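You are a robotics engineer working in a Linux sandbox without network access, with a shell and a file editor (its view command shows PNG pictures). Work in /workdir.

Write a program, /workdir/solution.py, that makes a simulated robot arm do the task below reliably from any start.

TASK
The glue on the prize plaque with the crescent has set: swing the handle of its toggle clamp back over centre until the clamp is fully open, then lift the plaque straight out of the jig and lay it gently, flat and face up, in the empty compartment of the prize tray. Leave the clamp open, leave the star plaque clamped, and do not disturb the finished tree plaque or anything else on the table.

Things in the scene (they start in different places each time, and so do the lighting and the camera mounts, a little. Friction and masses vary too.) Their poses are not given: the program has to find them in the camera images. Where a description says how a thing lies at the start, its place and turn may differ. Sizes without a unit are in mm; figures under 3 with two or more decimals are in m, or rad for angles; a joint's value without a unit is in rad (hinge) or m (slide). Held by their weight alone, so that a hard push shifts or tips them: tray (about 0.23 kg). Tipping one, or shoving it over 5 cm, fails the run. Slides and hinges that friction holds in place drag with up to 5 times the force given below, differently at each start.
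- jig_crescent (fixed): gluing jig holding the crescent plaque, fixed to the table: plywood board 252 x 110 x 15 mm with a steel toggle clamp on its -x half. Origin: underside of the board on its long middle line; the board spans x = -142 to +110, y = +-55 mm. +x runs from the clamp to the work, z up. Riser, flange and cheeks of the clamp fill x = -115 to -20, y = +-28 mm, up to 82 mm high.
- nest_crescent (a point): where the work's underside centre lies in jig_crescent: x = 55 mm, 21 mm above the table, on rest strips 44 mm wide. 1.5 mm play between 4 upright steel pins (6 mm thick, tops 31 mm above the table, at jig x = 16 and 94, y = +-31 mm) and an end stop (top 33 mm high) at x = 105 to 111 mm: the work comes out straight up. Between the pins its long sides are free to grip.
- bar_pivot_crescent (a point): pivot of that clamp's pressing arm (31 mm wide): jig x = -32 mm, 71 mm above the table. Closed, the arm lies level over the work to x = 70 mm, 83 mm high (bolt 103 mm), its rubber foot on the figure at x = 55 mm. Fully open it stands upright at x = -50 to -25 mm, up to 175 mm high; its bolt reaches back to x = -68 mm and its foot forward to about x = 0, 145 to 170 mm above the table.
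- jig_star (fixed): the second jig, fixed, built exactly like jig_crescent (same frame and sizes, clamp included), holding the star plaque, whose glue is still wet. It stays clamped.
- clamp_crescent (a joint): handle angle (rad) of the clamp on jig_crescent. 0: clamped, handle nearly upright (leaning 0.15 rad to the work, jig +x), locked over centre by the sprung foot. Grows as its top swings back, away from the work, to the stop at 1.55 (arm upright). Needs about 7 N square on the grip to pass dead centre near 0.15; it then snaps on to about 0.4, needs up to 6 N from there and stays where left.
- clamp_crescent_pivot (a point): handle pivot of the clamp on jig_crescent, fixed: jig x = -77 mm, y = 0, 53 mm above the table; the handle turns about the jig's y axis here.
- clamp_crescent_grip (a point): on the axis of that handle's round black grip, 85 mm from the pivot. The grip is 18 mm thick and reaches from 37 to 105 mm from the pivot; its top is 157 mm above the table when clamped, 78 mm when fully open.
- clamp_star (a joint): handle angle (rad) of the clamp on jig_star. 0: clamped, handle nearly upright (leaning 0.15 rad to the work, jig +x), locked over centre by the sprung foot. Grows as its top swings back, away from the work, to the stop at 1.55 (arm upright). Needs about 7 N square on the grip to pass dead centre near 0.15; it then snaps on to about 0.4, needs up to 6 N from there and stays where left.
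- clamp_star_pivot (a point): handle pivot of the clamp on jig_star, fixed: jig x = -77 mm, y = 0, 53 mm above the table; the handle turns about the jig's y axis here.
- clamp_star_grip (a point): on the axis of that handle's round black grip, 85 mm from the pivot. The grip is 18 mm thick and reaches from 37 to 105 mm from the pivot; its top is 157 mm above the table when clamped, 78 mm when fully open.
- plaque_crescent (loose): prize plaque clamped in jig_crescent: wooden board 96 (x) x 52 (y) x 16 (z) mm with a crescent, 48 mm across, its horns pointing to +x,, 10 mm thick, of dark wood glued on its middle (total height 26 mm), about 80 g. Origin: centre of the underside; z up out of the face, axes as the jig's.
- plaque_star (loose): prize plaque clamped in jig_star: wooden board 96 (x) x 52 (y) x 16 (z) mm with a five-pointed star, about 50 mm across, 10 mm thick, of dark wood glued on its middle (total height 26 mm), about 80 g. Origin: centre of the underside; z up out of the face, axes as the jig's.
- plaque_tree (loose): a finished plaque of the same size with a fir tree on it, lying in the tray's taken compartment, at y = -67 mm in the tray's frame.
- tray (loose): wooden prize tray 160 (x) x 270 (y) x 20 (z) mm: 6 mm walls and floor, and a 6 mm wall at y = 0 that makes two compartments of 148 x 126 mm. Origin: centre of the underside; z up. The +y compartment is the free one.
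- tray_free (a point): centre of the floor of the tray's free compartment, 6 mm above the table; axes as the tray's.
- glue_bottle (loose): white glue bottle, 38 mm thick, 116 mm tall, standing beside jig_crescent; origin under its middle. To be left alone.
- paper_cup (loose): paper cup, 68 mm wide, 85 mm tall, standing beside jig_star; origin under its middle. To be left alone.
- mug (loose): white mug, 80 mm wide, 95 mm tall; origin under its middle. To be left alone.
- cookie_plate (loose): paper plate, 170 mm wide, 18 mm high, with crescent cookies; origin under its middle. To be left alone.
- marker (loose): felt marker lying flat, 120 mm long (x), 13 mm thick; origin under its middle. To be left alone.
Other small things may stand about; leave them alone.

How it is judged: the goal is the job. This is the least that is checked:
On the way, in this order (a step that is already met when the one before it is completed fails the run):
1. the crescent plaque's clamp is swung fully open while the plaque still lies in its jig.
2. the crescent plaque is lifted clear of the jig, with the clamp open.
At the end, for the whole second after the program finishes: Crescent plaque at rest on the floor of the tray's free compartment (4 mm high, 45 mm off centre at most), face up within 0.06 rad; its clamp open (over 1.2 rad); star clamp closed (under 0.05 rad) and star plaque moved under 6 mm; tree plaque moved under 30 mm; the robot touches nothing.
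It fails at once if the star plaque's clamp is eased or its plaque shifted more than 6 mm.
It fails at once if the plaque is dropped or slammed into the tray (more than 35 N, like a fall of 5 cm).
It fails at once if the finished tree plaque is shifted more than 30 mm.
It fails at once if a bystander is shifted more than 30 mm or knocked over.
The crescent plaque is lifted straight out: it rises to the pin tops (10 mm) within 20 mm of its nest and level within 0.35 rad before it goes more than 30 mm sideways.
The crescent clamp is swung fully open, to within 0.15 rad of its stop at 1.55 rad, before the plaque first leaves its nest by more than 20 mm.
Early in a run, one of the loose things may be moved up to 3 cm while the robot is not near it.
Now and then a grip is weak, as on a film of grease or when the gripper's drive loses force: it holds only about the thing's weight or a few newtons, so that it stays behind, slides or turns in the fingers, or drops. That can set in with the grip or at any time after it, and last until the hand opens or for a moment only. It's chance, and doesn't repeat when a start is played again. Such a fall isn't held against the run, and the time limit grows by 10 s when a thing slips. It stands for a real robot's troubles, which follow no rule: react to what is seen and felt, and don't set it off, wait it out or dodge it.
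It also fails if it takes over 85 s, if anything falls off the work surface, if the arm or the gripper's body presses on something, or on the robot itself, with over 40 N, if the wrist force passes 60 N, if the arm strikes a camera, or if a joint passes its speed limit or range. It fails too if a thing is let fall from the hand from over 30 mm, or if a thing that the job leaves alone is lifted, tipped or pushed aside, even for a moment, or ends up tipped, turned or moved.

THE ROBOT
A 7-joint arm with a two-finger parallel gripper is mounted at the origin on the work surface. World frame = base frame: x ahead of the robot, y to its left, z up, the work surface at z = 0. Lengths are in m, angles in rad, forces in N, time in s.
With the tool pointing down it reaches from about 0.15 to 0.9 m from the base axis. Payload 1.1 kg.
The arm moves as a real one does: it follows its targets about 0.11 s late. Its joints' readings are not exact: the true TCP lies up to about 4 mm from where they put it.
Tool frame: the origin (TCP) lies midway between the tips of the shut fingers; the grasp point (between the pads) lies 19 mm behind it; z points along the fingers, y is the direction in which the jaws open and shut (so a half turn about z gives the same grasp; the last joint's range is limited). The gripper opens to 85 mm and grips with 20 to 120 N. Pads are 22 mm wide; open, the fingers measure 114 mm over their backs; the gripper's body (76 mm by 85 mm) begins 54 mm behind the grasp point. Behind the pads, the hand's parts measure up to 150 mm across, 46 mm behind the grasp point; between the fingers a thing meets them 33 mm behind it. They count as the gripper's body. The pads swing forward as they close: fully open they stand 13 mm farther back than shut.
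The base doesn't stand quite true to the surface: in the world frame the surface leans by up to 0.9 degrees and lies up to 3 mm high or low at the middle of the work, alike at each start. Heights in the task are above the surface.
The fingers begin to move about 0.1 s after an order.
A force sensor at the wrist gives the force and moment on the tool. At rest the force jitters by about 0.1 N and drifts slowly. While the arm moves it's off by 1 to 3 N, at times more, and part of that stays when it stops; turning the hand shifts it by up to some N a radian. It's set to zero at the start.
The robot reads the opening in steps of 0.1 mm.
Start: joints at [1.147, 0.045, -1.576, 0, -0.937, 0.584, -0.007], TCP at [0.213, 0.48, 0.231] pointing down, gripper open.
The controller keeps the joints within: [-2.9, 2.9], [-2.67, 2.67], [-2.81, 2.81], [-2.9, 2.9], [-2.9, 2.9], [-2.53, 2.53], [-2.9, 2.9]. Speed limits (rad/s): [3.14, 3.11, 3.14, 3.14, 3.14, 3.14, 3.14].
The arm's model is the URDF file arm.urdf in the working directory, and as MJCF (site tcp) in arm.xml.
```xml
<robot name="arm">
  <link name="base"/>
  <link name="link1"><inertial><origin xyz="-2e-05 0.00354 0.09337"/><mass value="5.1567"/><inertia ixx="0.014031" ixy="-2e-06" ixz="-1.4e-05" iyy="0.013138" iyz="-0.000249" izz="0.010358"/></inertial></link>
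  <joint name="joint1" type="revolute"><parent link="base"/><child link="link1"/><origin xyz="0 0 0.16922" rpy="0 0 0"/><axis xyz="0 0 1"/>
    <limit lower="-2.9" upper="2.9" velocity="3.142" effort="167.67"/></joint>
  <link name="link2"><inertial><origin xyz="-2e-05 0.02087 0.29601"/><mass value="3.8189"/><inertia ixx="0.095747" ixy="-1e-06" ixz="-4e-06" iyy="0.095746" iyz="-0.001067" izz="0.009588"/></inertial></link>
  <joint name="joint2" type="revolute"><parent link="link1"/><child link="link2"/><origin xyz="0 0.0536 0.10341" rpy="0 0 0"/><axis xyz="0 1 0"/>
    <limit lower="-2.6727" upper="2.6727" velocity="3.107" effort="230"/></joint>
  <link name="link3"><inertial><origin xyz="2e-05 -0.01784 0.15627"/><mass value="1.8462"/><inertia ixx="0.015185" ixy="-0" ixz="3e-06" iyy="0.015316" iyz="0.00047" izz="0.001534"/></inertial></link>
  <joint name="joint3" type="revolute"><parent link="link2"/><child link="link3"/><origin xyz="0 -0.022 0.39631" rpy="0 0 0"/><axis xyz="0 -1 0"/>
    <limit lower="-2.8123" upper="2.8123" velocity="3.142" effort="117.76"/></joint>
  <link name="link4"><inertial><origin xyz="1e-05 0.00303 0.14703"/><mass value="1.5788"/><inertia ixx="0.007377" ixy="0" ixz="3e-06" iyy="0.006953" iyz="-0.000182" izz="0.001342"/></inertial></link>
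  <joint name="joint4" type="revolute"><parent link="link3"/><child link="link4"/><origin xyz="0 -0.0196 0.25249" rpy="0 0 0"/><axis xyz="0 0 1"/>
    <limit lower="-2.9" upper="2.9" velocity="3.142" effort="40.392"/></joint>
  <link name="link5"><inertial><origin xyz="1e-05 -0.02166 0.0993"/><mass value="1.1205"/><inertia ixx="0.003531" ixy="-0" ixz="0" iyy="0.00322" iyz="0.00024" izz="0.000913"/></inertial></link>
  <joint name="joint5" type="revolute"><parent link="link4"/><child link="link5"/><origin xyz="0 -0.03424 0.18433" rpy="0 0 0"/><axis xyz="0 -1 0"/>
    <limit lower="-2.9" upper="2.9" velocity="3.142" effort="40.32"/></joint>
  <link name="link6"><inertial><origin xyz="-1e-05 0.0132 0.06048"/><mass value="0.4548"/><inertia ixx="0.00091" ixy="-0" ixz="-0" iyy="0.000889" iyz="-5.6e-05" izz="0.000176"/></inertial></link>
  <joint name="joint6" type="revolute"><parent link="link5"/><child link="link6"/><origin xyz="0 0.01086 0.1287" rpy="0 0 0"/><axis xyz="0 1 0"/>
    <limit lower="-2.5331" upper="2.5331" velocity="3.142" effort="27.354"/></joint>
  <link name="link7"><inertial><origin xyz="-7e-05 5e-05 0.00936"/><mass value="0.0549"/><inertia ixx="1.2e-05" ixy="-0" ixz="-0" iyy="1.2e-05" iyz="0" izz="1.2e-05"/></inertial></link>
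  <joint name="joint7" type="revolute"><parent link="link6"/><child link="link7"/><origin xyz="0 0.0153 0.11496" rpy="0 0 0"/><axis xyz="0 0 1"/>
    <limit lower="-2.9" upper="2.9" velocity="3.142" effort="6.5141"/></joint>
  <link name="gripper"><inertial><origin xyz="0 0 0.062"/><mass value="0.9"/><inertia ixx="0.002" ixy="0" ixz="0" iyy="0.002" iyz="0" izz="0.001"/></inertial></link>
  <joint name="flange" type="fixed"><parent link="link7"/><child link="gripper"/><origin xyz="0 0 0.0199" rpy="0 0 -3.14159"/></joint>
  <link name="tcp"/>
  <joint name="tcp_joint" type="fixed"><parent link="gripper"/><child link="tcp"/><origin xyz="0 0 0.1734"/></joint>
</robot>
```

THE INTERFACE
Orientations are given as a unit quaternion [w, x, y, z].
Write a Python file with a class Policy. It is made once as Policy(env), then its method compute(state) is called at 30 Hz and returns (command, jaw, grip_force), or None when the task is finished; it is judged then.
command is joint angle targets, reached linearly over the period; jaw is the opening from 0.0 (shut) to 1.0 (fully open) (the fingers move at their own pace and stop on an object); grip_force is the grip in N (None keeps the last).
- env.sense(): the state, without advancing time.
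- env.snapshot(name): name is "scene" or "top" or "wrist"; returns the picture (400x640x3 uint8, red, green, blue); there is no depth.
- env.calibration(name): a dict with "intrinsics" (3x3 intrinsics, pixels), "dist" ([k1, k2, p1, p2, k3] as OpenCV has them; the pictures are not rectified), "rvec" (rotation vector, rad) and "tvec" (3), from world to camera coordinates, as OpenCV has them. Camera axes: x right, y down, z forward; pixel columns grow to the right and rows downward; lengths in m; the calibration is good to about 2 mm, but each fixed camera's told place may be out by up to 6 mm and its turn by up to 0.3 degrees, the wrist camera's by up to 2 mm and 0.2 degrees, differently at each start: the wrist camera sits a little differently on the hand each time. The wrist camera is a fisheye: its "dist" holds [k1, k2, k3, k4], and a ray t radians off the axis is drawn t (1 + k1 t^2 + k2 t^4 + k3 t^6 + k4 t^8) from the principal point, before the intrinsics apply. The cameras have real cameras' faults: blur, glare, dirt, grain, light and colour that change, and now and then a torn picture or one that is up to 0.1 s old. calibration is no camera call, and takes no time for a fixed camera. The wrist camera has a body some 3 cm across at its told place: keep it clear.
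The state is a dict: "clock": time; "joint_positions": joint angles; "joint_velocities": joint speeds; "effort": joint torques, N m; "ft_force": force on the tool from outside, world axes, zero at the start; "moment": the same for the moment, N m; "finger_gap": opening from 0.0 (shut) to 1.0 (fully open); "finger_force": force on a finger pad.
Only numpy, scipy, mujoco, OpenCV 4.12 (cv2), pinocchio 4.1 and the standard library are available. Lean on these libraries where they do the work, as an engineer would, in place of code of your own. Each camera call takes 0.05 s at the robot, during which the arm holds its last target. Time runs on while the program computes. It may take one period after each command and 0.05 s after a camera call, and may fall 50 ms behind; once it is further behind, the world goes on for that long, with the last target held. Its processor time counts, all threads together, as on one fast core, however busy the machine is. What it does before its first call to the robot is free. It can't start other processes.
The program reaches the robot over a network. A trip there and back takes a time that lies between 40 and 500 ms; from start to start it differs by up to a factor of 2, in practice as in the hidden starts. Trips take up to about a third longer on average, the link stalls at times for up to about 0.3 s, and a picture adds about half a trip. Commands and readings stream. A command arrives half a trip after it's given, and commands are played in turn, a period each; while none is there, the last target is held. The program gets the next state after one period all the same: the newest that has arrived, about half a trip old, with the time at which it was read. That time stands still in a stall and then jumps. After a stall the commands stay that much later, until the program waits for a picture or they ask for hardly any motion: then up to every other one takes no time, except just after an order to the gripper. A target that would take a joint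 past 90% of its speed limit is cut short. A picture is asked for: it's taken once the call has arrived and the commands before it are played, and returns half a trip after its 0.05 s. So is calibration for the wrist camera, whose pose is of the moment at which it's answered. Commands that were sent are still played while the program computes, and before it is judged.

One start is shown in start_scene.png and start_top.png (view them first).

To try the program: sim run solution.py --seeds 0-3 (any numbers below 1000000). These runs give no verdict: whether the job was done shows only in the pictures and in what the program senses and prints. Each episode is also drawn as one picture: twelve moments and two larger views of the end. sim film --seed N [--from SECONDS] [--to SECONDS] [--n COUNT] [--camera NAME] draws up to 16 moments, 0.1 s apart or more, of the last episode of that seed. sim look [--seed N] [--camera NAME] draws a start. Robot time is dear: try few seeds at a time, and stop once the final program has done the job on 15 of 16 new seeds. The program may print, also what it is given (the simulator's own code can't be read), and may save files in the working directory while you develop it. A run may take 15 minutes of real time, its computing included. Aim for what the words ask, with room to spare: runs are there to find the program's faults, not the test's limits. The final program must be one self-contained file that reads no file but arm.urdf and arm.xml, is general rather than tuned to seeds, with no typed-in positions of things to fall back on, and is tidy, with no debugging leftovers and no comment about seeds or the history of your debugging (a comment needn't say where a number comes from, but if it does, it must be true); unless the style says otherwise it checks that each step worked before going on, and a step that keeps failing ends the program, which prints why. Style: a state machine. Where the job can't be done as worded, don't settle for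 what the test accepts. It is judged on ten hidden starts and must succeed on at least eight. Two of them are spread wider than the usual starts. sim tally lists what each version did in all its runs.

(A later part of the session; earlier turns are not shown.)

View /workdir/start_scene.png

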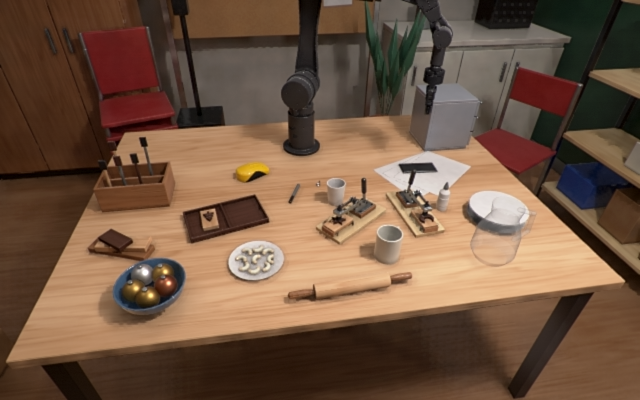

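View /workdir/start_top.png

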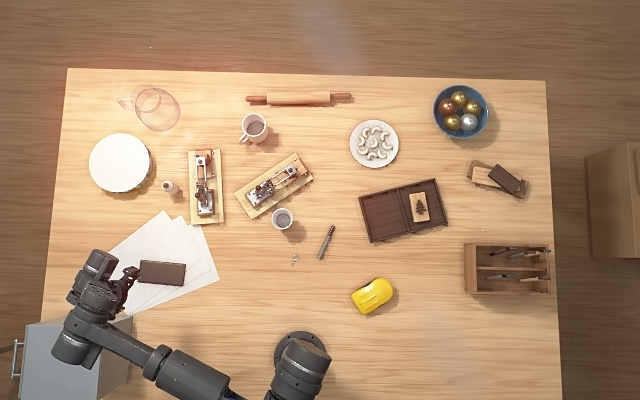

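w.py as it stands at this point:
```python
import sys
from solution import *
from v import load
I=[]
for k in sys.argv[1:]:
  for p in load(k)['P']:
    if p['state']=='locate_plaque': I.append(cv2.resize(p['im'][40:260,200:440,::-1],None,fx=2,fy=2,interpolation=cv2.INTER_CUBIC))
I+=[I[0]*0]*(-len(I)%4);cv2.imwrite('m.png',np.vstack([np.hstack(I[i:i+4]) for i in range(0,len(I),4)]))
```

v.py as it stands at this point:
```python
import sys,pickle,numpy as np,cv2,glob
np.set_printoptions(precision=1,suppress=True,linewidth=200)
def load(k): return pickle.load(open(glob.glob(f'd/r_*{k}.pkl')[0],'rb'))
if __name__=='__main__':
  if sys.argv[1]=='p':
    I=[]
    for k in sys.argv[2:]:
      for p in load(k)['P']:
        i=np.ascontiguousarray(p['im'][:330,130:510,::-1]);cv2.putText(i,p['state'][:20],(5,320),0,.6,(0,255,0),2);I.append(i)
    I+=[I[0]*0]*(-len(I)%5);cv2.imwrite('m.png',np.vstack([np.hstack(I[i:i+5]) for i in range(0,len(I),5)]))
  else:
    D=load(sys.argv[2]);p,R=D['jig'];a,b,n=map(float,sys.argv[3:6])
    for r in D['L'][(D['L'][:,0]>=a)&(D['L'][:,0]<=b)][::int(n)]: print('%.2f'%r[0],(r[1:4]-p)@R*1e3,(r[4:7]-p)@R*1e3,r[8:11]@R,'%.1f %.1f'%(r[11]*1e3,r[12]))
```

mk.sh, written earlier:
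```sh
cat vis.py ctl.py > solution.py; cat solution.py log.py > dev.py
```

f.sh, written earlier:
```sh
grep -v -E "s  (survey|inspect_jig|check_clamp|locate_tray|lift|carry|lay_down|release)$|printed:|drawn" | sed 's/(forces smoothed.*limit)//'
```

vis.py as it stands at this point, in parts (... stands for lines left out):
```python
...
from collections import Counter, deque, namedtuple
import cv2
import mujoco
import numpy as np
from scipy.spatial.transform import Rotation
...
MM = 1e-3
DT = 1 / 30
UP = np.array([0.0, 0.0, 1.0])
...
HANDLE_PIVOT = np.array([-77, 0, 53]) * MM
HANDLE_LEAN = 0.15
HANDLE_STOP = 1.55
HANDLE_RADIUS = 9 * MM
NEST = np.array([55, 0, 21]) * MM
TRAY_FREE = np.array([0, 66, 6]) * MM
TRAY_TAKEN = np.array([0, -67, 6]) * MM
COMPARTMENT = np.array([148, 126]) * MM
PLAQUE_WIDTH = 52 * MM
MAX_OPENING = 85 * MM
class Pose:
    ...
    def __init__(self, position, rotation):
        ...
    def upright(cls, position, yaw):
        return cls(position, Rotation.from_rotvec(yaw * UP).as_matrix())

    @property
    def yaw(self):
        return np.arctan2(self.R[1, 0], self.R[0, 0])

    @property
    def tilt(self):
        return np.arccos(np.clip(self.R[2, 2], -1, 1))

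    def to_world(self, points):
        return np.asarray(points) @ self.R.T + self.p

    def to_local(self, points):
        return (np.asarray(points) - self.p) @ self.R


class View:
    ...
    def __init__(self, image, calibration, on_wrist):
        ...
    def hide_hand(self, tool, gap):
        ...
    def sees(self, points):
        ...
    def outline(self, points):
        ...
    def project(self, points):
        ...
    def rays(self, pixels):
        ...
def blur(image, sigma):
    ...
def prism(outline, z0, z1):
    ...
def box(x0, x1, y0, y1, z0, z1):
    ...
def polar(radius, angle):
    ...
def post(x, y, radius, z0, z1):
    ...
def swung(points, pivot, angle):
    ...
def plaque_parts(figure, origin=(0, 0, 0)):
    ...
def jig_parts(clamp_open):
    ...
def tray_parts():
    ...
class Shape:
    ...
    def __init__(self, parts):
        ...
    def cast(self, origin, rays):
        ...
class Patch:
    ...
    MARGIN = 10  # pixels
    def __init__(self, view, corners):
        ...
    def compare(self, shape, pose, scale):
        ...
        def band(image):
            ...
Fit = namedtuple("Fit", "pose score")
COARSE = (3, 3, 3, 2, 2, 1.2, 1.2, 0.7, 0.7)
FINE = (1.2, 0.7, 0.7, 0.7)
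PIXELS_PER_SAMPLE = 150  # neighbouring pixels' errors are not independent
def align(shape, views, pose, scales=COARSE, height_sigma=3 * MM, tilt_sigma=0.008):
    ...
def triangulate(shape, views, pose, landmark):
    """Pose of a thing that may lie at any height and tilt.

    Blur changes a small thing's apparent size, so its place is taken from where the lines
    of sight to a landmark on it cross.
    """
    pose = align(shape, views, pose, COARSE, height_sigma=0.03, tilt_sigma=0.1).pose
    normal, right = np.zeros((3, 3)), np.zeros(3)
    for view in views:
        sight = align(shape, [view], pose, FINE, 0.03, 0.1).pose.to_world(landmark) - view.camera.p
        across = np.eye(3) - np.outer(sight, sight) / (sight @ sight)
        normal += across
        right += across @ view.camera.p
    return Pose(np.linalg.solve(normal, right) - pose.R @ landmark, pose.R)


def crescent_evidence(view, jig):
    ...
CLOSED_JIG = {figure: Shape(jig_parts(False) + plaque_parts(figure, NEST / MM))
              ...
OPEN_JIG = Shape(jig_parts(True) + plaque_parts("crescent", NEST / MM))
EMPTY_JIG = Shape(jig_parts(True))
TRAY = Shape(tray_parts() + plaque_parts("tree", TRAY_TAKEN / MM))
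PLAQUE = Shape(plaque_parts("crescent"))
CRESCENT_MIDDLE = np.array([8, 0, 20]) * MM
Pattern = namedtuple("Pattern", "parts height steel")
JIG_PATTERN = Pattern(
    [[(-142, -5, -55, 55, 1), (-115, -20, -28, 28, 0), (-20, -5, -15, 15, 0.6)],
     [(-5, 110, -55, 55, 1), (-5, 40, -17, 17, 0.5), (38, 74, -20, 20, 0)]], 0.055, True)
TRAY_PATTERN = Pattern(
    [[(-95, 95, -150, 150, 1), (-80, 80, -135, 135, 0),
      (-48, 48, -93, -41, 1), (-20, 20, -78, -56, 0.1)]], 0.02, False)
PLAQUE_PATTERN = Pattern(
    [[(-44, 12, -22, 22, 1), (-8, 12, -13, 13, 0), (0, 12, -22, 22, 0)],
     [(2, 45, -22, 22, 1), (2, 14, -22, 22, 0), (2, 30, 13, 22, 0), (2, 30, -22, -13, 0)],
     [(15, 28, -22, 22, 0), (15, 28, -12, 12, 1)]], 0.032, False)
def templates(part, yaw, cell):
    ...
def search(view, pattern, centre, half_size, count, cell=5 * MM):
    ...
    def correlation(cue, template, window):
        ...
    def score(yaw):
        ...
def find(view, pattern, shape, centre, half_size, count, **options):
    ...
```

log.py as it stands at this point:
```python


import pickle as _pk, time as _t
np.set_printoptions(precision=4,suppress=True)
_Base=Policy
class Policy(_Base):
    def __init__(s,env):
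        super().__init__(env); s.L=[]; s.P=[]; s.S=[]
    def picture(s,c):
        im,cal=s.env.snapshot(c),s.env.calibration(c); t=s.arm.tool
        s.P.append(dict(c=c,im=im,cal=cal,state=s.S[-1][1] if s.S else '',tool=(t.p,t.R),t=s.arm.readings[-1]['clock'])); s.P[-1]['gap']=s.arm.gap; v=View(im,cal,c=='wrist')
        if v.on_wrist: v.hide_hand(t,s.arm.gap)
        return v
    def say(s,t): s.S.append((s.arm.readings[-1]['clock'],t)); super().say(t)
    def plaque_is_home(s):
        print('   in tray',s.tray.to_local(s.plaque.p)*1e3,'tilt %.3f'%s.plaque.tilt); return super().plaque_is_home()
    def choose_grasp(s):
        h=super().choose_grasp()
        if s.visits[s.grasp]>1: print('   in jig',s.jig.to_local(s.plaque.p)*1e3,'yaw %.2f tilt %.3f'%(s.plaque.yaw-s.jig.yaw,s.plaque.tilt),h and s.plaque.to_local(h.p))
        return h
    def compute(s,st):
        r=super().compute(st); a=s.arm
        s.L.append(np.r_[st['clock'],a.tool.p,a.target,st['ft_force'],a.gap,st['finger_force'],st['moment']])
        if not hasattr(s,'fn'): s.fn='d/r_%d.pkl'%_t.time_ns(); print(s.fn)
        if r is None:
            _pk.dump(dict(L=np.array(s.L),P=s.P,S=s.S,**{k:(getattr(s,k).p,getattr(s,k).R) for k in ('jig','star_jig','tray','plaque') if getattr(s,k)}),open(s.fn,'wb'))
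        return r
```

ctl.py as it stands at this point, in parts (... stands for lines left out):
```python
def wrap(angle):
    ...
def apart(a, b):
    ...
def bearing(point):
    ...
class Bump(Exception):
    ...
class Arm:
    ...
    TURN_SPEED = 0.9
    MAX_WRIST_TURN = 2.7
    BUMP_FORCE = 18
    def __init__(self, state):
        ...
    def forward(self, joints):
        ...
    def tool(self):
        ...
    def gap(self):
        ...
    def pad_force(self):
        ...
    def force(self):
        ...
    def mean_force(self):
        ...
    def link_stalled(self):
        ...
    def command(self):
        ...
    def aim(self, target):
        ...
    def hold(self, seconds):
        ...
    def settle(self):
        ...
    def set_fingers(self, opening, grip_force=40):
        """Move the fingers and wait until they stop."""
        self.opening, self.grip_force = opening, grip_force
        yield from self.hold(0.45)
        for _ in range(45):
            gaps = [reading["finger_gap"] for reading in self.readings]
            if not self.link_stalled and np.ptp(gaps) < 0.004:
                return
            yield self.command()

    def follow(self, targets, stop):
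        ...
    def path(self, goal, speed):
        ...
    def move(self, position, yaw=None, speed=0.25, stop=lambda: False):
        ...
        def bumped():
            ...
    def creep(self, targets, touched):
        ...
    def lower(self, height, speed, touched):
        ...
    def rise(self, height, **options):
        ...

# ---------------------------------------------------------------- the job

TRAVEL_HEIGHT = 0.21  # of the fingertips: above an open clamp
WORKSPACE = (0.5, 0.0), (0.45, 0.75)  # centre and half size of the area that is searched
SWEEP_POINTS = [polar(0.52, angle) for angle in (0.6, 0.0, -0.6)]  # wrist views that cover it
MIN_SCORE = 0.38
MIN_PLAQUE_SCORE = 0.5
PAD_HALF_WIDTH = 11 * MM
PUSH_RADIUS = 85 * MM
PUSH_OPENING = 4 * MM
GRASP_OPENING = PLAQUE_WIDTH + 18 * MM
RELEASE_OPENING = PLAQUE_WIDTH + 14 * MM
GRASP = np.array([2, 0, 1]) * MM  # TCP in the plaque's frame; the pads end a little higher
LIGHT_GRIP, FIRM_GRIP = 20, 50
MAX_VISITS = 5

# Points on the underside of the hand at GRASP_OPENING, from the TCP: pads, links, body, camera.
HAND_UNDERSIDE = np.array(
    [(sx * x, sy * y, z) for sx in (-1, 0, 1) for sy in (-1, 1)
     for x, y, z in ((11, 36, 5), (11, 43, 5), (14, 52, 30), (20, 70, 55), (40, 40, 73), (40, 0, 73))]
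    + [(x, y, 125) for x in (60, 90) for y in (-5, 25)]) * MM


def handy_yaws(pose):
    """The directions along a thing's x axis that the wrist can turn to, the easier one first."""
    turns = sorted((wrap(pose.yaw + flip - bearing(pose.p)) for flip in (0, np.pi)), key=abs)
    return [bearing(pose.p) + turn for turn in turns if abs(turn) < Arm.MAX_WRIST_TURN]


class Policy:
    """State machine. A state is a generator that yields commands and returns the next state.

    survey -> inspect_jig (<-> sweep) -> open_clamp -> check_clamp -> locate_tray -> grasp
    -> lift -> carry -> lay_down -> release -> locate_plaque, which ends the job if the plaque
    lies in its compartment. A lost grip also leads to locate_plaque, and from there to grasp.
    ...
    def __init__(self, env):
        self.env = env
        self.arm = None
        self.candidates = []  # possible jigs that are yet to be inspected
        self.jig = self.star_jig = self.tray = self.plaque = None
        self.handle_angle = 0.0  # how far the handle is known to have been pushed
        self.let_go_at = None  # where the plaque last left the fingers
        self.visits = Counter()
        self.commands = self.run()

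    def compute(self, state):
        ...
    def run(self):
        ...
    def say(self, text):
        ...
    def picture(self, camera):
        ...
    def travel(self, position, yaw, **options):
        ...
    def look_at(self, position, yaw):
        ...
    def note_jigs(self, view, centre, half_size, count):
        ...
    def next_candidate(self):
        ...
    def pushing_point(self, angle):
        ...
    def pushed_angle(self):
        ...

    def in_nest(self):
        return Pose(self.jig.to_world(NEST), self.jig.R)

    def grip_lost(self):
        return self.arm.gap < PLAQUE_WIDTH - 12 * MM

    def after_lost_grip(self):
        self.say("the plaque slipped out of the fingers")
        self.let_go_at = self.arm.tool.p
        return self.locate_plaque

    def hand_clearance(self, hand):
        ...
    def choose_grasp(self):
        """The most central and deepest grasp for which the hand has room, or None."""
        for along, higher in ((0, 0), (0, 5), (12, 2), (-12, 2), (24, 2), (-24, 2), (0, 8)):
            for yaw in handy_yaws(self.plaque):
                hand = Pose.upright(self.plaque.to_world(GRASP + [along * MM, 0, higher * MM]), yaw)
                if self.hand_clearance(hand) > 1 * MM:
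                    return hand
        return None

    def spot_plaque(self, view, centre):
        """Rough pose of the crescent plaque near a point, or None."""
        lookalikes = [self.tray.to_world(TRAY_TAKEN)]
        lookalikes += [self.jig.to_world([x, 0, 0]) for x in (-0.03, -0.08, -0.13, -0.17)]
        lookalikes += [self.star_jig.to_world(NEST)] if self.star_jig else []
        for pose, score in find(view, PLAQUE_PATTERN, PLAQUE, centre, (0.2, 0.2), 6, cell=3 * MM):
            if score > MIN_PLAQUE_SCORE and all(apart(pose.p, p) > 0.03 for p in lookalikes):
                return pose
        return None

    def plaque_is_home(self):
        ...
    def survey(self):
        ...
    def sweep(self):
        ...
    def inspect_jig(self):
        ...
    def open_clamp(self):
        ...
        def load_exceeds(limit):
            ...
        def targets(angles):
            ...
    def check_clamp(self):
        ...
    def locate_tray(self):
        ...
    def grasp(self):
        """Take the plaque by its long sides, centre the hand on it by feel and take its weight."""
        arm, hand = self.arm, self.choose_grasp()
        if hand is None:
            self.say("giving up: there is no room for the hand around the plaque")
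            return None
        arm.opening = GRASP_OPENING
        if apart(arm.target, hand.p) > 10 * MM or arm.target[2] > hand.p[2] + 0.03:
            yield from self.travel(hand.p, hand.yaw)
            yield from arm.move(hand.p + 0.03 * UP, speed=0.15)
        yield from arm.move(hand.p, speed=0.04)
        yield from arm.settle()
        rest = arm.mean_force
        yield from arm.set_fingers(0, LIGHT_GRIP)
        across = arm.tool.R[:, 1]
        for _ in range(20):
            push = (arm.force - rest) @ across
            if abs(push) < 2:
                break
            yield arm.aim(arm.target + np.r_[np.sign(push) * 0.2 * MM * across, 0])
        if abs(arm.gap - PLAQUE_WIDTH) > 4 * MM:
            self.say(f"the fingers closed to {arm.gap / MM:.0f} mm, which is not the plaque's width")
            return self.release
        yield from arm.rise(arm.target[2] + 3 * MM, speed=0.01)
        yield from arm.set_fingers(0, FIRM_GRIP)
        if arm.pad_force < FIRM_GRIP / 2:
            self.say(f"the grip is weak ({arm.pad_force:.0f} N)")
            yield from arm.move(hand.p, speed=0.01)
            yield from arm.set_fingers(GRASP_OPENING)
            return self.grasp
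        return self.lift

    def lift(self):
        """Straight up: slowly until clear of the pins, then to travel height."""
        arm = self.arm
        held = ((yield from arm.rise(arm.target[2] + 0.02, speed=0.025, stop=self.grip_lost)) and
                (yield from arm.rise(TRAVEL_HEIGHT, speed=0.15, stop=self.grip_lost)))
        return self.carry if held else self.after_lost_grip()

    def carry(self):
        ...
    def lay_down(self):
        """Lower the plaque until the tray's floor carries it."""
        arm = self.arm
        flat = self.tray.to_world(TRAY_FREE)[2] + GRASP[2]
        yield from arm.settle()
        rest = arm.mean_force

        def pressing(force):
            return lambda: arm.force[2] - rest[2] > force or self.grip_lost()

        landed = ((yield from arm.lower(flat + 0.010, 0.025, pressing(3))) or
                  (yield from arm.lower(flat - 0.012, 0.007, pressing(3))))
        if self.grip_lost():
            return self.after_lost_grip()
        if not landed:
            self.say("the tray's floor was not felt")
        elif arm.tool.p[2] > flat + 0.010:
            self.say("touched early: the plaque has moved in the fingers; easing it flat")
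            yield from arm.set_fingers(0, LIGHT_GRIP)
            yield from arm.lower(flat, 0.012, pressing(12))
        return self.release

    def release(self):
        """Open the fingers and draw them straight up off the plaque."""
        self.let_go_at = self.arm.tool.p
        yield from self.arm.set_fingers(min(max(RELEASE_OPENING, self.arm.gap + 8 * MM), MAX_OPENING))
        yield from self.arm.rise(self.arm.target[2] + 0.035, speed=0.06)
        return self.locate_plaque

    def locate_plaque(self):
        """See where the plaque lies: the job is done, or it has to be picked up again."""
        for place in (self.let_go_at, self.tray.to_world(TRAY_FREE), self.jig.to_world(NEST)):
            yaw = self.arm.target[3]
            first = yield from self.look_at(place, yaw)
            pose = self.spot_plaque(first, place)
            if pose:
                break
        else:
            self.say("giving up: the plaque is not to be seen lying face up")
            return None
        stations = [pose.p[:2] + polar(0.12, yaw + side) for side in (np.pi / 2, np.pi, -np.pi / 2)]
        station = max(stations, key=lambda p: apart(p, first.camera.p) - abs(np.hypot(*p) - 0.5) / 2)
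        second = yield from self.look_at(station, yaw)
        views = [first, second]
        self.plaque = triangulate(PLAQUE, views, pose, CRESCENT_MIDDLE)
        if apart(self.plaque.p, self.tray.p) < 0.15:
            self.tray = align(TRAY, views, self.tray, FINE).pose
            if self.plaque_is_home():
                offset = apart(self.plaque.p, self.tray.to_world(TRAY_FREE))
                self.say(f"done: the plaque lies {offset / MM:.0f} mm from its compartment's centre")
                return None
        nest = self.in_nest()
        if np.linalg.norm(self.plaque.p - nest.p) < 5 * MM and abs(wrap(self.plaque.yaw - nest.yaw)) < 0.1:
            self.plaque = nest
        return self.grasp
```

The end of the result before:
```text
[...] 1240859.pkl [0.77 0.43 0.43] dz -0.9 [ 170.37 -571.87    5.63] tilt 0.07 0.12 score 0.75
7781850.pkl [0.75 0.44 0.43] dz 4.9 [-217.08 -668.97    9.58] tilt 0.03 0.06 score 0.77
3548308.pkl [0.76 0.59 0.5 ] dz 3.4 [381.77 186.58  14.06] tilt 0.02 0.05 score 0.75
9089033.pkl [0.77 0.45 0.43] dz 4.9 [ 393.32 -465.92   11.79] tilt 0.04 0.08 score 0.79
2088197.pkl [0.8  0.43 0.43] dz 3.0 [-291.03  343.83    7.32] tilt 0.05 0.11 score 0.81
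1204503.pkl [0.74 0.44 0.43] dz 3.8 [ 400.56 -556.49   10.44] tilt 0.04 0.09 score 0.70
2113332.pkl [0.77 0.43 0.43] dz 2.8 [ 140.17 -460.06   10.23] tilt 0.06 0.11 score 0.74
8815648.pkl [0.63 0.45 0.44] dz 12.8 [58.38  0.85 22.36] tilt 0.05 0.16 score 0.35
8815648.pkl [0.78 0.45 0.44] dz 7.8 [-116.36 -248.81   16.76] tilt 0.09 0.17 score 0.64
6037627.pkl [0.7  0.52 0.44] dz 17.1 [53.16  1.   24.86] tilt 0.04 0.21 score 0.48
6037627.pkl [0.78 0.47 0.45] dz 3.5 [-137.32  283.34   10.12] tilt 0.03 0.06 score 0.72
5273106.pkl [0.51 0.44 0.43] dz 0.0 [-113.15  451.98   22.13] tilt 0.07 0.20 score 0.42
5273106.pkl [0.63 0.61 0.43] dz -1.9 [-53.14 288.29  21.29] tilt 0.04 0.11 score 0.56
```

```bash
cd /workdir; python - <<'E'
def rep(a,b):
    global s
    assert a in s,a; s=s.replace(a,b)
s=open('vis.py').read()
rep('"""Pose of a thing that may lie at any height and tilt.','"""Fit of a thing that may lie at any height.')
rep("    pose = align(shape, views, pose, COARSE, height_sigma=0.03, tilt_sigma=0.1).pose","    pose, score = align(shape, views, pose, COARSE, height_sigma=0.03, tilt_sigma=0.1)")
rep("return Pose(np.linalg.solve(normal, right) - pose.R @ landmark, pose.R)","return Fit(Pose(np.linalg.solve(normal, right) - pose.R @ landmark, pose.R), score)")
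rep('''    @property
    def tilt(self):
        return np.arccos(np.clip(self.R[2, 2], -1, 1))

''','')
open('vis.py','w').write(s)
s=open('log.py').read()
s=s.replace("s.plaque.tilt","np.arccos(s.plaque.R[2,2])");open('log.py','w').write(s)

s=open('ctl.py').read()
a=s.index("# Points on the underside");b=s.index("def handy_yaws")
s=s[:a]+'''# Offsets (along, higher) from GRASP, the best first; the last one takes the plaque by its figure.
GRASP_CHOICES = np.array([(0, 0), (0, 5), (12, 2), (-12, 2), (24, 2), (-24, 2), (12, 13)]) * MM

# Underside of the hand at GRASP_OPENING, from the TCP: pads, links, palm, body; then the camera.
HAND_UNDERSIDE = np.array(
    [(x, side * y, z)
     for half_length, y0, y1, z in ((11, 36, 43, 5), (14, 36, 52, 30), (20, 0, 70, 52), (40, 0, 40, 73))
     for x in np.linspace(-half_length, half_length, half_length // 5 + 1)
     for y in np.linspace(y0, y1, (y1 - y0) // 10 + 2) for side in (-1, 1)]
    + [(x, y, 120) for x in range(55, 96, 10) for y in range(-10, 31, 10)]) * MM


'''+s[b:]
rep('''        for along, higher in ((0, 0), (0, 5), (12, 2), (-12, 2), (24, 2), (-24, 2), (0, 8)):''','''        for along, higher in GRASP_CHOICES:''')
rep("[along * MM, 0, higher * MM]","[along, 0, higher]")
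rep('''        self.let_go_at = None''','''        self.taken_at = None  # TCP position at which the plaque was last grasped
        self.let_go_at = None''')
rep('''lies in its compartment. A lost grip also leads to locate_plaque, and from there to grasp.''','''lies in its compartment. A lost grip also leads to locate_plaque, a failing one by way of
    put_back, and from there to grasp.''')
rep("self.arm.gap < PLAQUE_WIDTH - 12 * MM","self.arm.gap < PLAQUE_WIDTH / 2")
a=s.index("    def spot_plaque");b=s.index("    # States")
s=s[:a]+'''    def is_lookalike(self, position):
        """Whether a plaque seen here would really be a clamp or one of the other plaques."""
        for jig, x0, x1 in ((self.jig, -0.2, -0.01), (self.star_jig, -0.15, 0.1)):
            if jig:
                x, y, _ = jig.to_local(position)
                if x0 < x < x1 and abs(y) < 0.04:
                    return True
        return apart(position, self.tray.to_world(TRAY_TAKEN)) < 0.045

    def look_for_plaque(self, place):
        """Look near a place from two sides; returns the plaque's pose and the views, or None."""
        yaw = self.arm.target[3]
        first = yield from self.look_at(place, yaw)
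        fits = find(first, PLAQUE_PATTERN, PLAQUE, place, (0.2, 0.2), 6, cell=3 * MM)
        fits = [fit for fit in fits if fit.score > 0.47 and not self.is_lookalike(fit.pose.p)]
        if not fits:
            return None
        stations = [fits[0].pose.p[:2] + polar(0.12, yaw + k * np.pi / 2) for k in (1, 2, 3)]
        station = max(stations, key=lambda p: apart(p, first.camera.p) - abs(np.hypot(*p) - 0.5) / 2)
        views = [first, (yield from self.look_at(station, yaw))]
        for fit in fits[:2]:
            pose, score = triangulate(PLAQUE, views, fit.pose, CRESCENT_MIDDLE)
            if score > 0.28 and -0.02 < pose.p[2] < 0.06 and not self.is_lookalike(pose.p):
                return Pose(pose.p - SIGHTED_HEIGHT_BIAS * UP, pose.R), views
        return None

    def plaque_is_home(self):
        """Whether the plaque lies in the free compartment, clear of the walls and therefore flat."""
        corners = self.tray.to_local(self.plaque.to_world(PLAQUE.corners)) - TRAY_FREE
        return np.all(np.abs(corners[:, :2]) < COMPARTMENT / 2 - 5 * MM)

'''+s[b:]
rep("MIN_PLAQUE_SCORE = 0.5\n","SIGHTED_HEIGHT_BIAS = 3 * MM  # a loose plaque is seen about this much higher than it is felt\n")
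rep('''        arm, hand = self.arm, self.choose_grasp()
''','''        arm, hand = self.arm, self.choose_grasp()
''')
rep('''        yield from arm.move(hand.p, speed=0.04)
        yield from arm.settle()
        rest = arm.mean_force
''','''        yield from arm.settle()
        rest = arm.mean_force
        if not (yield from arm.move(hand.p, speed=0.025, stop=lambda: arm.force[2] - rest[2] > 5)):
            self.say("the fingers touched down early")
            yield from arm.move(arm.tool.p + 4 * MM * UP)
        yield from arm.settle()
        rest = arm.mean_force
''')
rep("for _ in range(20):\n            push","for _ in range(10):\n            push");rep("abs(push) < 2:","abs(push) < 5:")
rep('''        if abs(arm.gap - PLAQUE_WIDTH) > 4 * MM:''','''        self.taken_at = arm.tool.p
        if not PLAQUE_WIDTH - 16 * MM < arm.gap < PLAQUE_WIDTH + 6 * MM:''')
rep('''        held = ((yield from arm.rise(arm.target[2] + 0.02, speed=0.025, stop=self.grip_lost)) and
                (yield from arm.rise(TRAVEL_HEIGHT, speed=0.15, stop=self.grip_lost)))
        return self.carry if held else self.after_lost_grip()
''','''        gap = arm.gap

        def failing():
            return arm.pad_force < FIRM_GRIP / 4 or arm.gap < gap - 2.5 * MM

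        if ((yield from arm.rise(arm.target[2] + 0.02, speed=0.025, stop=failing)) and
                (yield from arm.rise(TRAVEL_HEIGHT, speed=0.15, stop=failing))):
            return self.carry
        self.say("the grip is failing")
        return self.put_back

    def put_back(self):
        """Set the plaque down where it was taken, so that it can be gripped afresh."""
        arm = self.arm
        yield from arm.settle()
        above = [*self.taken_at[:2], min(arm.target[2], self.taken_at[2] + 0.03)]
        yield from arm.move(above, speed=0.12, stop=self.grip_lost)
        yield from arm.settle()
        yield from arm.lower(self.taken_at[2], 0.018, self.pressing(arm.mean_force, 3))
        return self.after_lost_grip() if self.grip_lost() else self.release
''')
rep('''
        def pressing(force):
            return lambda: arm.force[2] - rest[2] > force or self.grip_lost()

''','')
rep(", pressing(",", self.pressing(rest, ")
rep('''    def after_lost_grip''','''    def pressing(self, rest, force):
        """Test that ends a descent: the held plaque presses down with a force, or is gone."""
        return lambda: self.arm.force[2] - rest[2] > force or self.grip_lost()

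    def after_lost_grip''')
rep("[2] + GRASP[2]","[2] + self.taken_at[2] - self.plaque.p[2]")
a=s.index("            yaw = self.arm.target[3]\n            first");b=s.index("        if apart(self.plaque.p, self.tray.p) < 0.15")
s=s[:a]+'''            sighting = yield from self.look_for_plaque(place)
            if sighting:
                break
        else:
            self.say("giving up: the plaque is not to be seen lying face up")
            return None
        self.plaque, views = sighting
'''+s[b:]
rep('''        if np.linalg.norm(self.plaque.p - nest.p) < 5 * MM and abs(wrap(self.plaque.yaw - nest.yaw)) < 0.1:
''','''        if (np.linalg.norm(self.plaque.p - nest.p) < 6 * MM
                and abs(wrap(self.plaque.yaw - nest.yaw)) < 0.1):
''')
rep('''            gaps = [reading["finger_gap"] for reading in self.readings]
            if not self.link_stalled and np.ptp(gaps) < 0.004:''','''            still = np.ptp([reading["finger_gap"] for reading in self.readings]) < 0.004
            there = abs(self.gap - opening) < 2 * MM or (self.gap > opening and self.pad_force > 0.5)
            if still and there and not self.link_stalled:''')
rep('''        yield from self.arm.set_fingers(min(max(RELEASE_OPENING, self.arm.gap + 8 * MM), MAX_OPENING))''','''        opening = np.clip(self.arm.gap + 8 * MM, RELEASE_OPENING, MAX_OPENING)
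        yield from self.arm.set_fingers(opening, LIGHT_GRIP)''')
open('ctl.py','w').write(s)
s=open('inj.py').read()
rep("        r=super()","        if len(WHEN)>3 and hasattr(s,'t0') and 0<st['clock']-s.t0<WHEN[3]: st=dict(st,finger_force=3.)\n        r=super()");open('inj.py','w').write(s)
E
sh mk.sh
run(){ (cat dev.py inj.py; echo "WHEN=$2") > inj_$1.py; sim run inj_$1.py --seeds $1 | sh f.sh; }
run 18 "('lift',1.3,0,2)"; run 16 "('carry',.8,.35)"; run 17 "('carry',1.5,.35)"; run 19 "('lift',1.6,.35)"
```

```text
seed 18: ran (57.47 s, 5.13 s of it while the program computed)
  peaks : {'wrist_N': 17.96, 'joint_speed': 0.31}
    d/r_1799215966969141844.pkl
      5.9 s  this jig holds the star (evidence -0.59)
     11.2 s  this jig holds the crescent (evidence 0.34)
     11.2 s  open_clamp
     21.8 s  grasp
     29.6 s  the grip is failing
     29.6 s  put_back
     33.8 s  locate_plaque
     37.2 s  grasp
       in jig [55. -0. 21.] yaw 0.00 tilt 0.006 [0.002 0.    0.001]
     52.0 s  locate_plaque
       in tray [-0.6263 65.9944 11.0718] tilt 0.011
     55.3 s  done: the plaque lies 1 mm from its compartment's centre
1 run
seed 16: ran (38.03 s, 5.29 s of it while the program computed)
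  peaks : {'wrist_N': 26.63, 'joint_speed': 0.42}
    d/r_1799216022780984537.pkl
      6.4 s  this jig holds the crescent (evidence 0.59)
      6.4 s  open_clamp
     18.7 s  grasp
     29.4 s  the plaque slipped out of the fingers
     29.4 s  locate_plaque
     35.6 s  giving up: the plaque is not to be seen lying face up
1 run
seed 17: ran (55.63 s, 5.36 s of it while the program computed)
  peaks : {'wrist_N': 52.51, 'joint_speed': 0.3}
    d/r_1799216061957863842.pkl
      5.8 s  this jig holds the star (evidence -0.35)
     11.2 s  this jig holds the crescent (evidence 0.59)
     11.2 s  open_clamp
     21.7 s  grasp
     27.8 s  the grip is weak (12 N)
     28.6 s  grasp
       in jig [55.  0. 21.] yaw 0.00 tilt 0.007 [0.002 0.    0.001]
     34.5 s  the plaque slipped out of the fingers
     34.5 s  locate_plaque
       in tray [  3.7793 114.6396  23.4841] tilt 0.079
     37.8 s  grasp
       in jig [-114.1803  453.4591   19.8269] yaw 0.34 tilt 0.079 [ 0.002 -0.     0.001]
     48.5 s  touched early: the plaque has moved in the fingers; easing it flat
     50.2 s  locate_plaque
       in tray [-3.7382 58.2836 14.0492] tilt 0.016
     53.6 s  done: the plaque lies 9 mm from its compartment's centre
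1 run
seed 19: ran (54.24 s, 5.16 s of it while the program computed)
  peaks : {'wrist_N': 22.38, 'joint_speed': 0.47}
    d/r_1799216121798673305.pkl
      6.2 s  this jig holds the star (evidence -0.52)
      9.6 s  this jig holds the crescent (evidence 0.73)
      9.6 s  open_clamp
     20.7 s  grasp
     29.2 s  the plaque slipped out of the fingers
     29.2 s  locate_plaque
     31.9 s  grasp
       in jig [55.  0. 21.] yaw 0.00 tilt 0.005 [ 0.002 -0.     0.001]
     37.1 s  the grip is weak (14 N)
     37.9 s  grasp
       in jig [55.  0. 21.] yaw 0.00 tilt 0.005 [ 0.002 -0.     0.001]
     48.9 s  locate_plaque
       in tray [-6.3946 63.5231  3.6254] tilt 0.041
     52.2 s  done: the plaque lies 7 mm from its compartment's centre
1 run
```

```bash
cd /workdir; python w.py 0984537 7863842 8673305; python - <<'E'
from v import *
L=load('7863842')['L'];print(L[np.linalg.norm(L[:,8:11],axis=1).argmax(),0])
P=[p for p in load('9141844')['P'] if p['state']=='inspect_jig']
cv2.imwrite('m2.png',np.hstack([cv2.resize(p['im'][90:250,270:390,::-1],None,fx=3.5,fy=3.5,interpolation=cv2.INTER_CUBIC) for p in P]))
E
python v.py l 7863842 41 44.2 3;echo;python v.py l 7863842 48.3 49.6 3; echo; python v.py l 8673305 36.1 37.5 3
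```

View /workdir/m.png

View /workdir/m2.png

```text
48.6583
41.02 [-112.2  454.1   39.7] [-112.3  454.1   29.8] [-0.3  0.3  1. ] 70.0 0.0
41.12 [-112.3  454.    34.7] [-112.3  454.1   26. ] [1.  0.2 0.1] 70.0 0.0
41.23 [-112.4  454.    30.1] [-112.3  454.1   23.1] [0.9 0.3 0.5] 70.0 0.0
41.33 [-112.4  453.9   26.2] [-112.3  454.1   21.5] [0.7 0.4 0.9] 70.0 0.0
41.42 [-112.4  453.9   23.3] [-112.3  454.1   20.9] [-0.1  0.3  0.2] 70.0 0.0
41.52 [-112.4  453.9   21.6] [-112.3  454.1   20.9] [0.4 0.4 0.4] 70.0 0.0
41.62 [-112.3  454.    21. ] [-112.3  454.1   20.9] [0.3 0.3 0.5] 70.0 0.0
41.73 [-112.2  454.    20.9] [-112.3  454.1   20.9] [0.2 0.4 0.3] 70.0 0.0
41.83 [-112.2  454.    20.9] [-112.3  454.1   20.9] [0.3 0.2 0.5] 70.0 0.0
41.92 [-112.2  454.    20.9] [-112.3  454.1   20.9] [0.3 0.2 0.3] 70.0 0.0
42.02 [-112.2  454.    20.9] [-112.3  454.1   20.9] [0.3 0.2 0.2] 63.0 0.0
42.12 [-112.2  454.    20.9] [-112.3  454.1   20.9] [0.2 0.3 0.3] 48.4 0.1
42.23 [-111.9  454.1   21.1] [-112.3  454.1   20.9] [-1.8  1.1 16.2] 45.1 18.7
42.33 [-111.9  454.1   21.1] [-112.3  454.1   21.1] [-1.9  1.2 16.2] 45.1 18.7
42.42 [-111.9  454.1   21.1] [-112.3  454.1   22.7] [-1.9  1.1 16.2] 45.1 18.7
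42.52 [-111.9  454.1   21.1] [-112.3  454.1   23.8] [-1.9  1.1 16.2] 45.1 18.7
42.62 [-111.9  454.1   21.1] [-112.3  454.1   23.9] [-1.8  1.1 16.2] 45.1 18.7
42.73 [-111.3  454.5   22.4] [-112.3  454.1   23.9] [-6.8  3.  30. ] 40.8 44.3
42.83 [-110.5  454.7   23.5] [-112.3  454.1   23.9] [-1.4  0.3 23.4] 38.6 49.2
42.92 [-110.5  454.8   23.5] [-112.3  454.1   23.9] [-1.3  0.1 23.3] 38.6 49.1
43.02 [-110.5  454.7   23.5] [-112.3  454.1   23.9] [-1.3  0.3 23.3] 38.6 49.1
43.12 [-110.5  454.7   23.5] [-112.3  454.1   24.2] [-1.4  0.3 23.3] 38.6 49.1
43.23 [-110.5  454.7   23.5] [-112.3  454.1   25.9] [-1.4  0.2 23.3] 38.6 49.1
43.33 [-110.5  454.7   23.5] [-112.3  454.1   29.4] [-1.1  0.1 22.1] 38.6 48.8
43.42 [-110.5  454.7   23.9] [-112.4  454.1   33.9] [ 0.8 -0.5  7. ] 38.5 46.4
43.52 [-112.1  454.    25. ] [-112.4  454.2   38.4] [-0.  -0.1 -1.2] 38.4 45.7
43.62 [-114.7  452.9   28.4] [-112.4  454.2   41.8] [-0.7 -0.3 -1.4] 38.4 45.7
43.73 [-114.2  453.1   34.4] [-112.4  454.2   43.5] [-0.3  0.4 -0.8] 38.4 45.7
43.83 [-112.8  453.8   39.9] [-112.4  454.2   43.9] [-0.   0.4 -0.5] 38.4 45.7
43.92 [-112.3  454.1   42.8] [-112.4  454.2   44.9] [0.5 0.4 0.2] 38.4 45.7
44.02 [-112.4  454.    43.6] [-112.4  454.2   50.8] [ 0.1  0.2 -0.6] 38.4 45.7
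44.12 [-112.9  453.8   44.4] [-112.5  454.3   64. ] [ 0.2 -0.  -0.7] 38.4 45.7

48.33 [-99.8 406.9  26. ] [-99.8 406.7  17.9] [ 0.2  0.5 -0.4] 38.4 45.7
48.42 [-99.8 406.9  23.9] [-99.8 406.9  23.9] [-3.2  0.5 15.5] 38.4 51.1
48.52 [-99.8 407.   23.5] [-99.8 406.9  23.9] [-7.4 -0.6 32.2] 38.5 56.7
48.62 [-99.7 407.   23.2] [-99.8 406.9  23.9] [-11.9  -1.2  50.4] 38.5 63.9
48.73 [-99.5 407.1  23.3] [-99.8 406.9  23.9] [-6.8 -2.9 34. ] 38.5 56.7
48.83 [-99.4 407.1  23.6] [-99.8 406.9  23.9] [-4.6 -3.1 26.4] 38.5 54.4
48.92 [-99.4 407.1  23.6] [-99.4 407.1  23.6] [-4.6 -3.1 26.4] 38.5 54.5
49.02 [-99.4 407.1  23.6] [-99.4 407.1  23.6] [-4.7 -3.1 26.5] 38.5 54.5
49.12 [-99.4 407.1  23.6] [-99.4 407.1  23.6] [-4.6 -3.1 26.4] 38.5 54.5
49.23 [-99.4 407.1  23.6] [-99.4 407.1  23.6] [-4.6 -3.2 26.4] 38.5 54.5
49.33 [-99.5 407.2  23.3] [-99.4 407.1  23.6] [0.8 0.5 0.9] 47.9 0.0
49.42 [-99.5 407.2  23.2] [-99.4 407.1  23.6] [0.5 0.4 0.3] 62.5 0.0
49.52 [-99.5 407.2  23.2] [-99.4 407.1  23.6] [0.4 0.1 0.3] 66.0 0.0

36.12 [57.  0. 22.] [57.  0. 22.] [ 0.2 -0.2  0. ] 55.9 0.0
36.23 [57.3  0.2 22.2] [57.  0. 22.] [-1.  -0.1  7.6] 51.2 22.4
36.33 [57.3  0.2 22.2] [57.  0. 22.] [-1.1 -0.2  8.3] 51.2 22.5
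36.42 [57.3  0.2 22.2] [57.   0.  23.2] [-0.9 -0.2  8.3] 51.2 22.5
36.52 [57.3  0.2 22.2] [57.   0.  24.8] [-1.  -0.2  8.3] 51.2 22.5
36.62 [57.2  0.1 22.1] [57.  0. 25.] [ 0.3 -0.  -0.2] 51.2 22.7
36.73 [57.2  0.1 22.1] [57.  0. 25.] [ 0.2 -0.1 -0.1] 51.4 16.0
36.83 [57.1 -0.  22.1] [57.  0. 25.] [0.4 0.2 0.7] 51.5 14.1
36.92 [56.8 -0.2 22. ] [57.  0. 25.] [0.7 0.  1.5] 51.5 14.0
37.02 [56.3 -0.6 22.2] [57.  0. 25.] [ 0.3 -0.4 -0.3] 51.5 13.7
37.12 [56.1 -0.8 22.7] [57.   0.  24.8] [-0.   0.  -0.7] 51.5 13.7
37.23 [56.1 -0.7 23.3] [57.   0.  23.2] [ 0.1 -0.1 -0.7] 51.5 13.7
37.33 [56.2 -0.7 23.5] [57.  0. 22.] [ 0.2 -0.2 -0.9] 51.5 13.7
37.42 [56.2 -0.7 23.5] [57.  0. 22.] [ 0.3 -0.1 -0.9] 51.5 13.7
```

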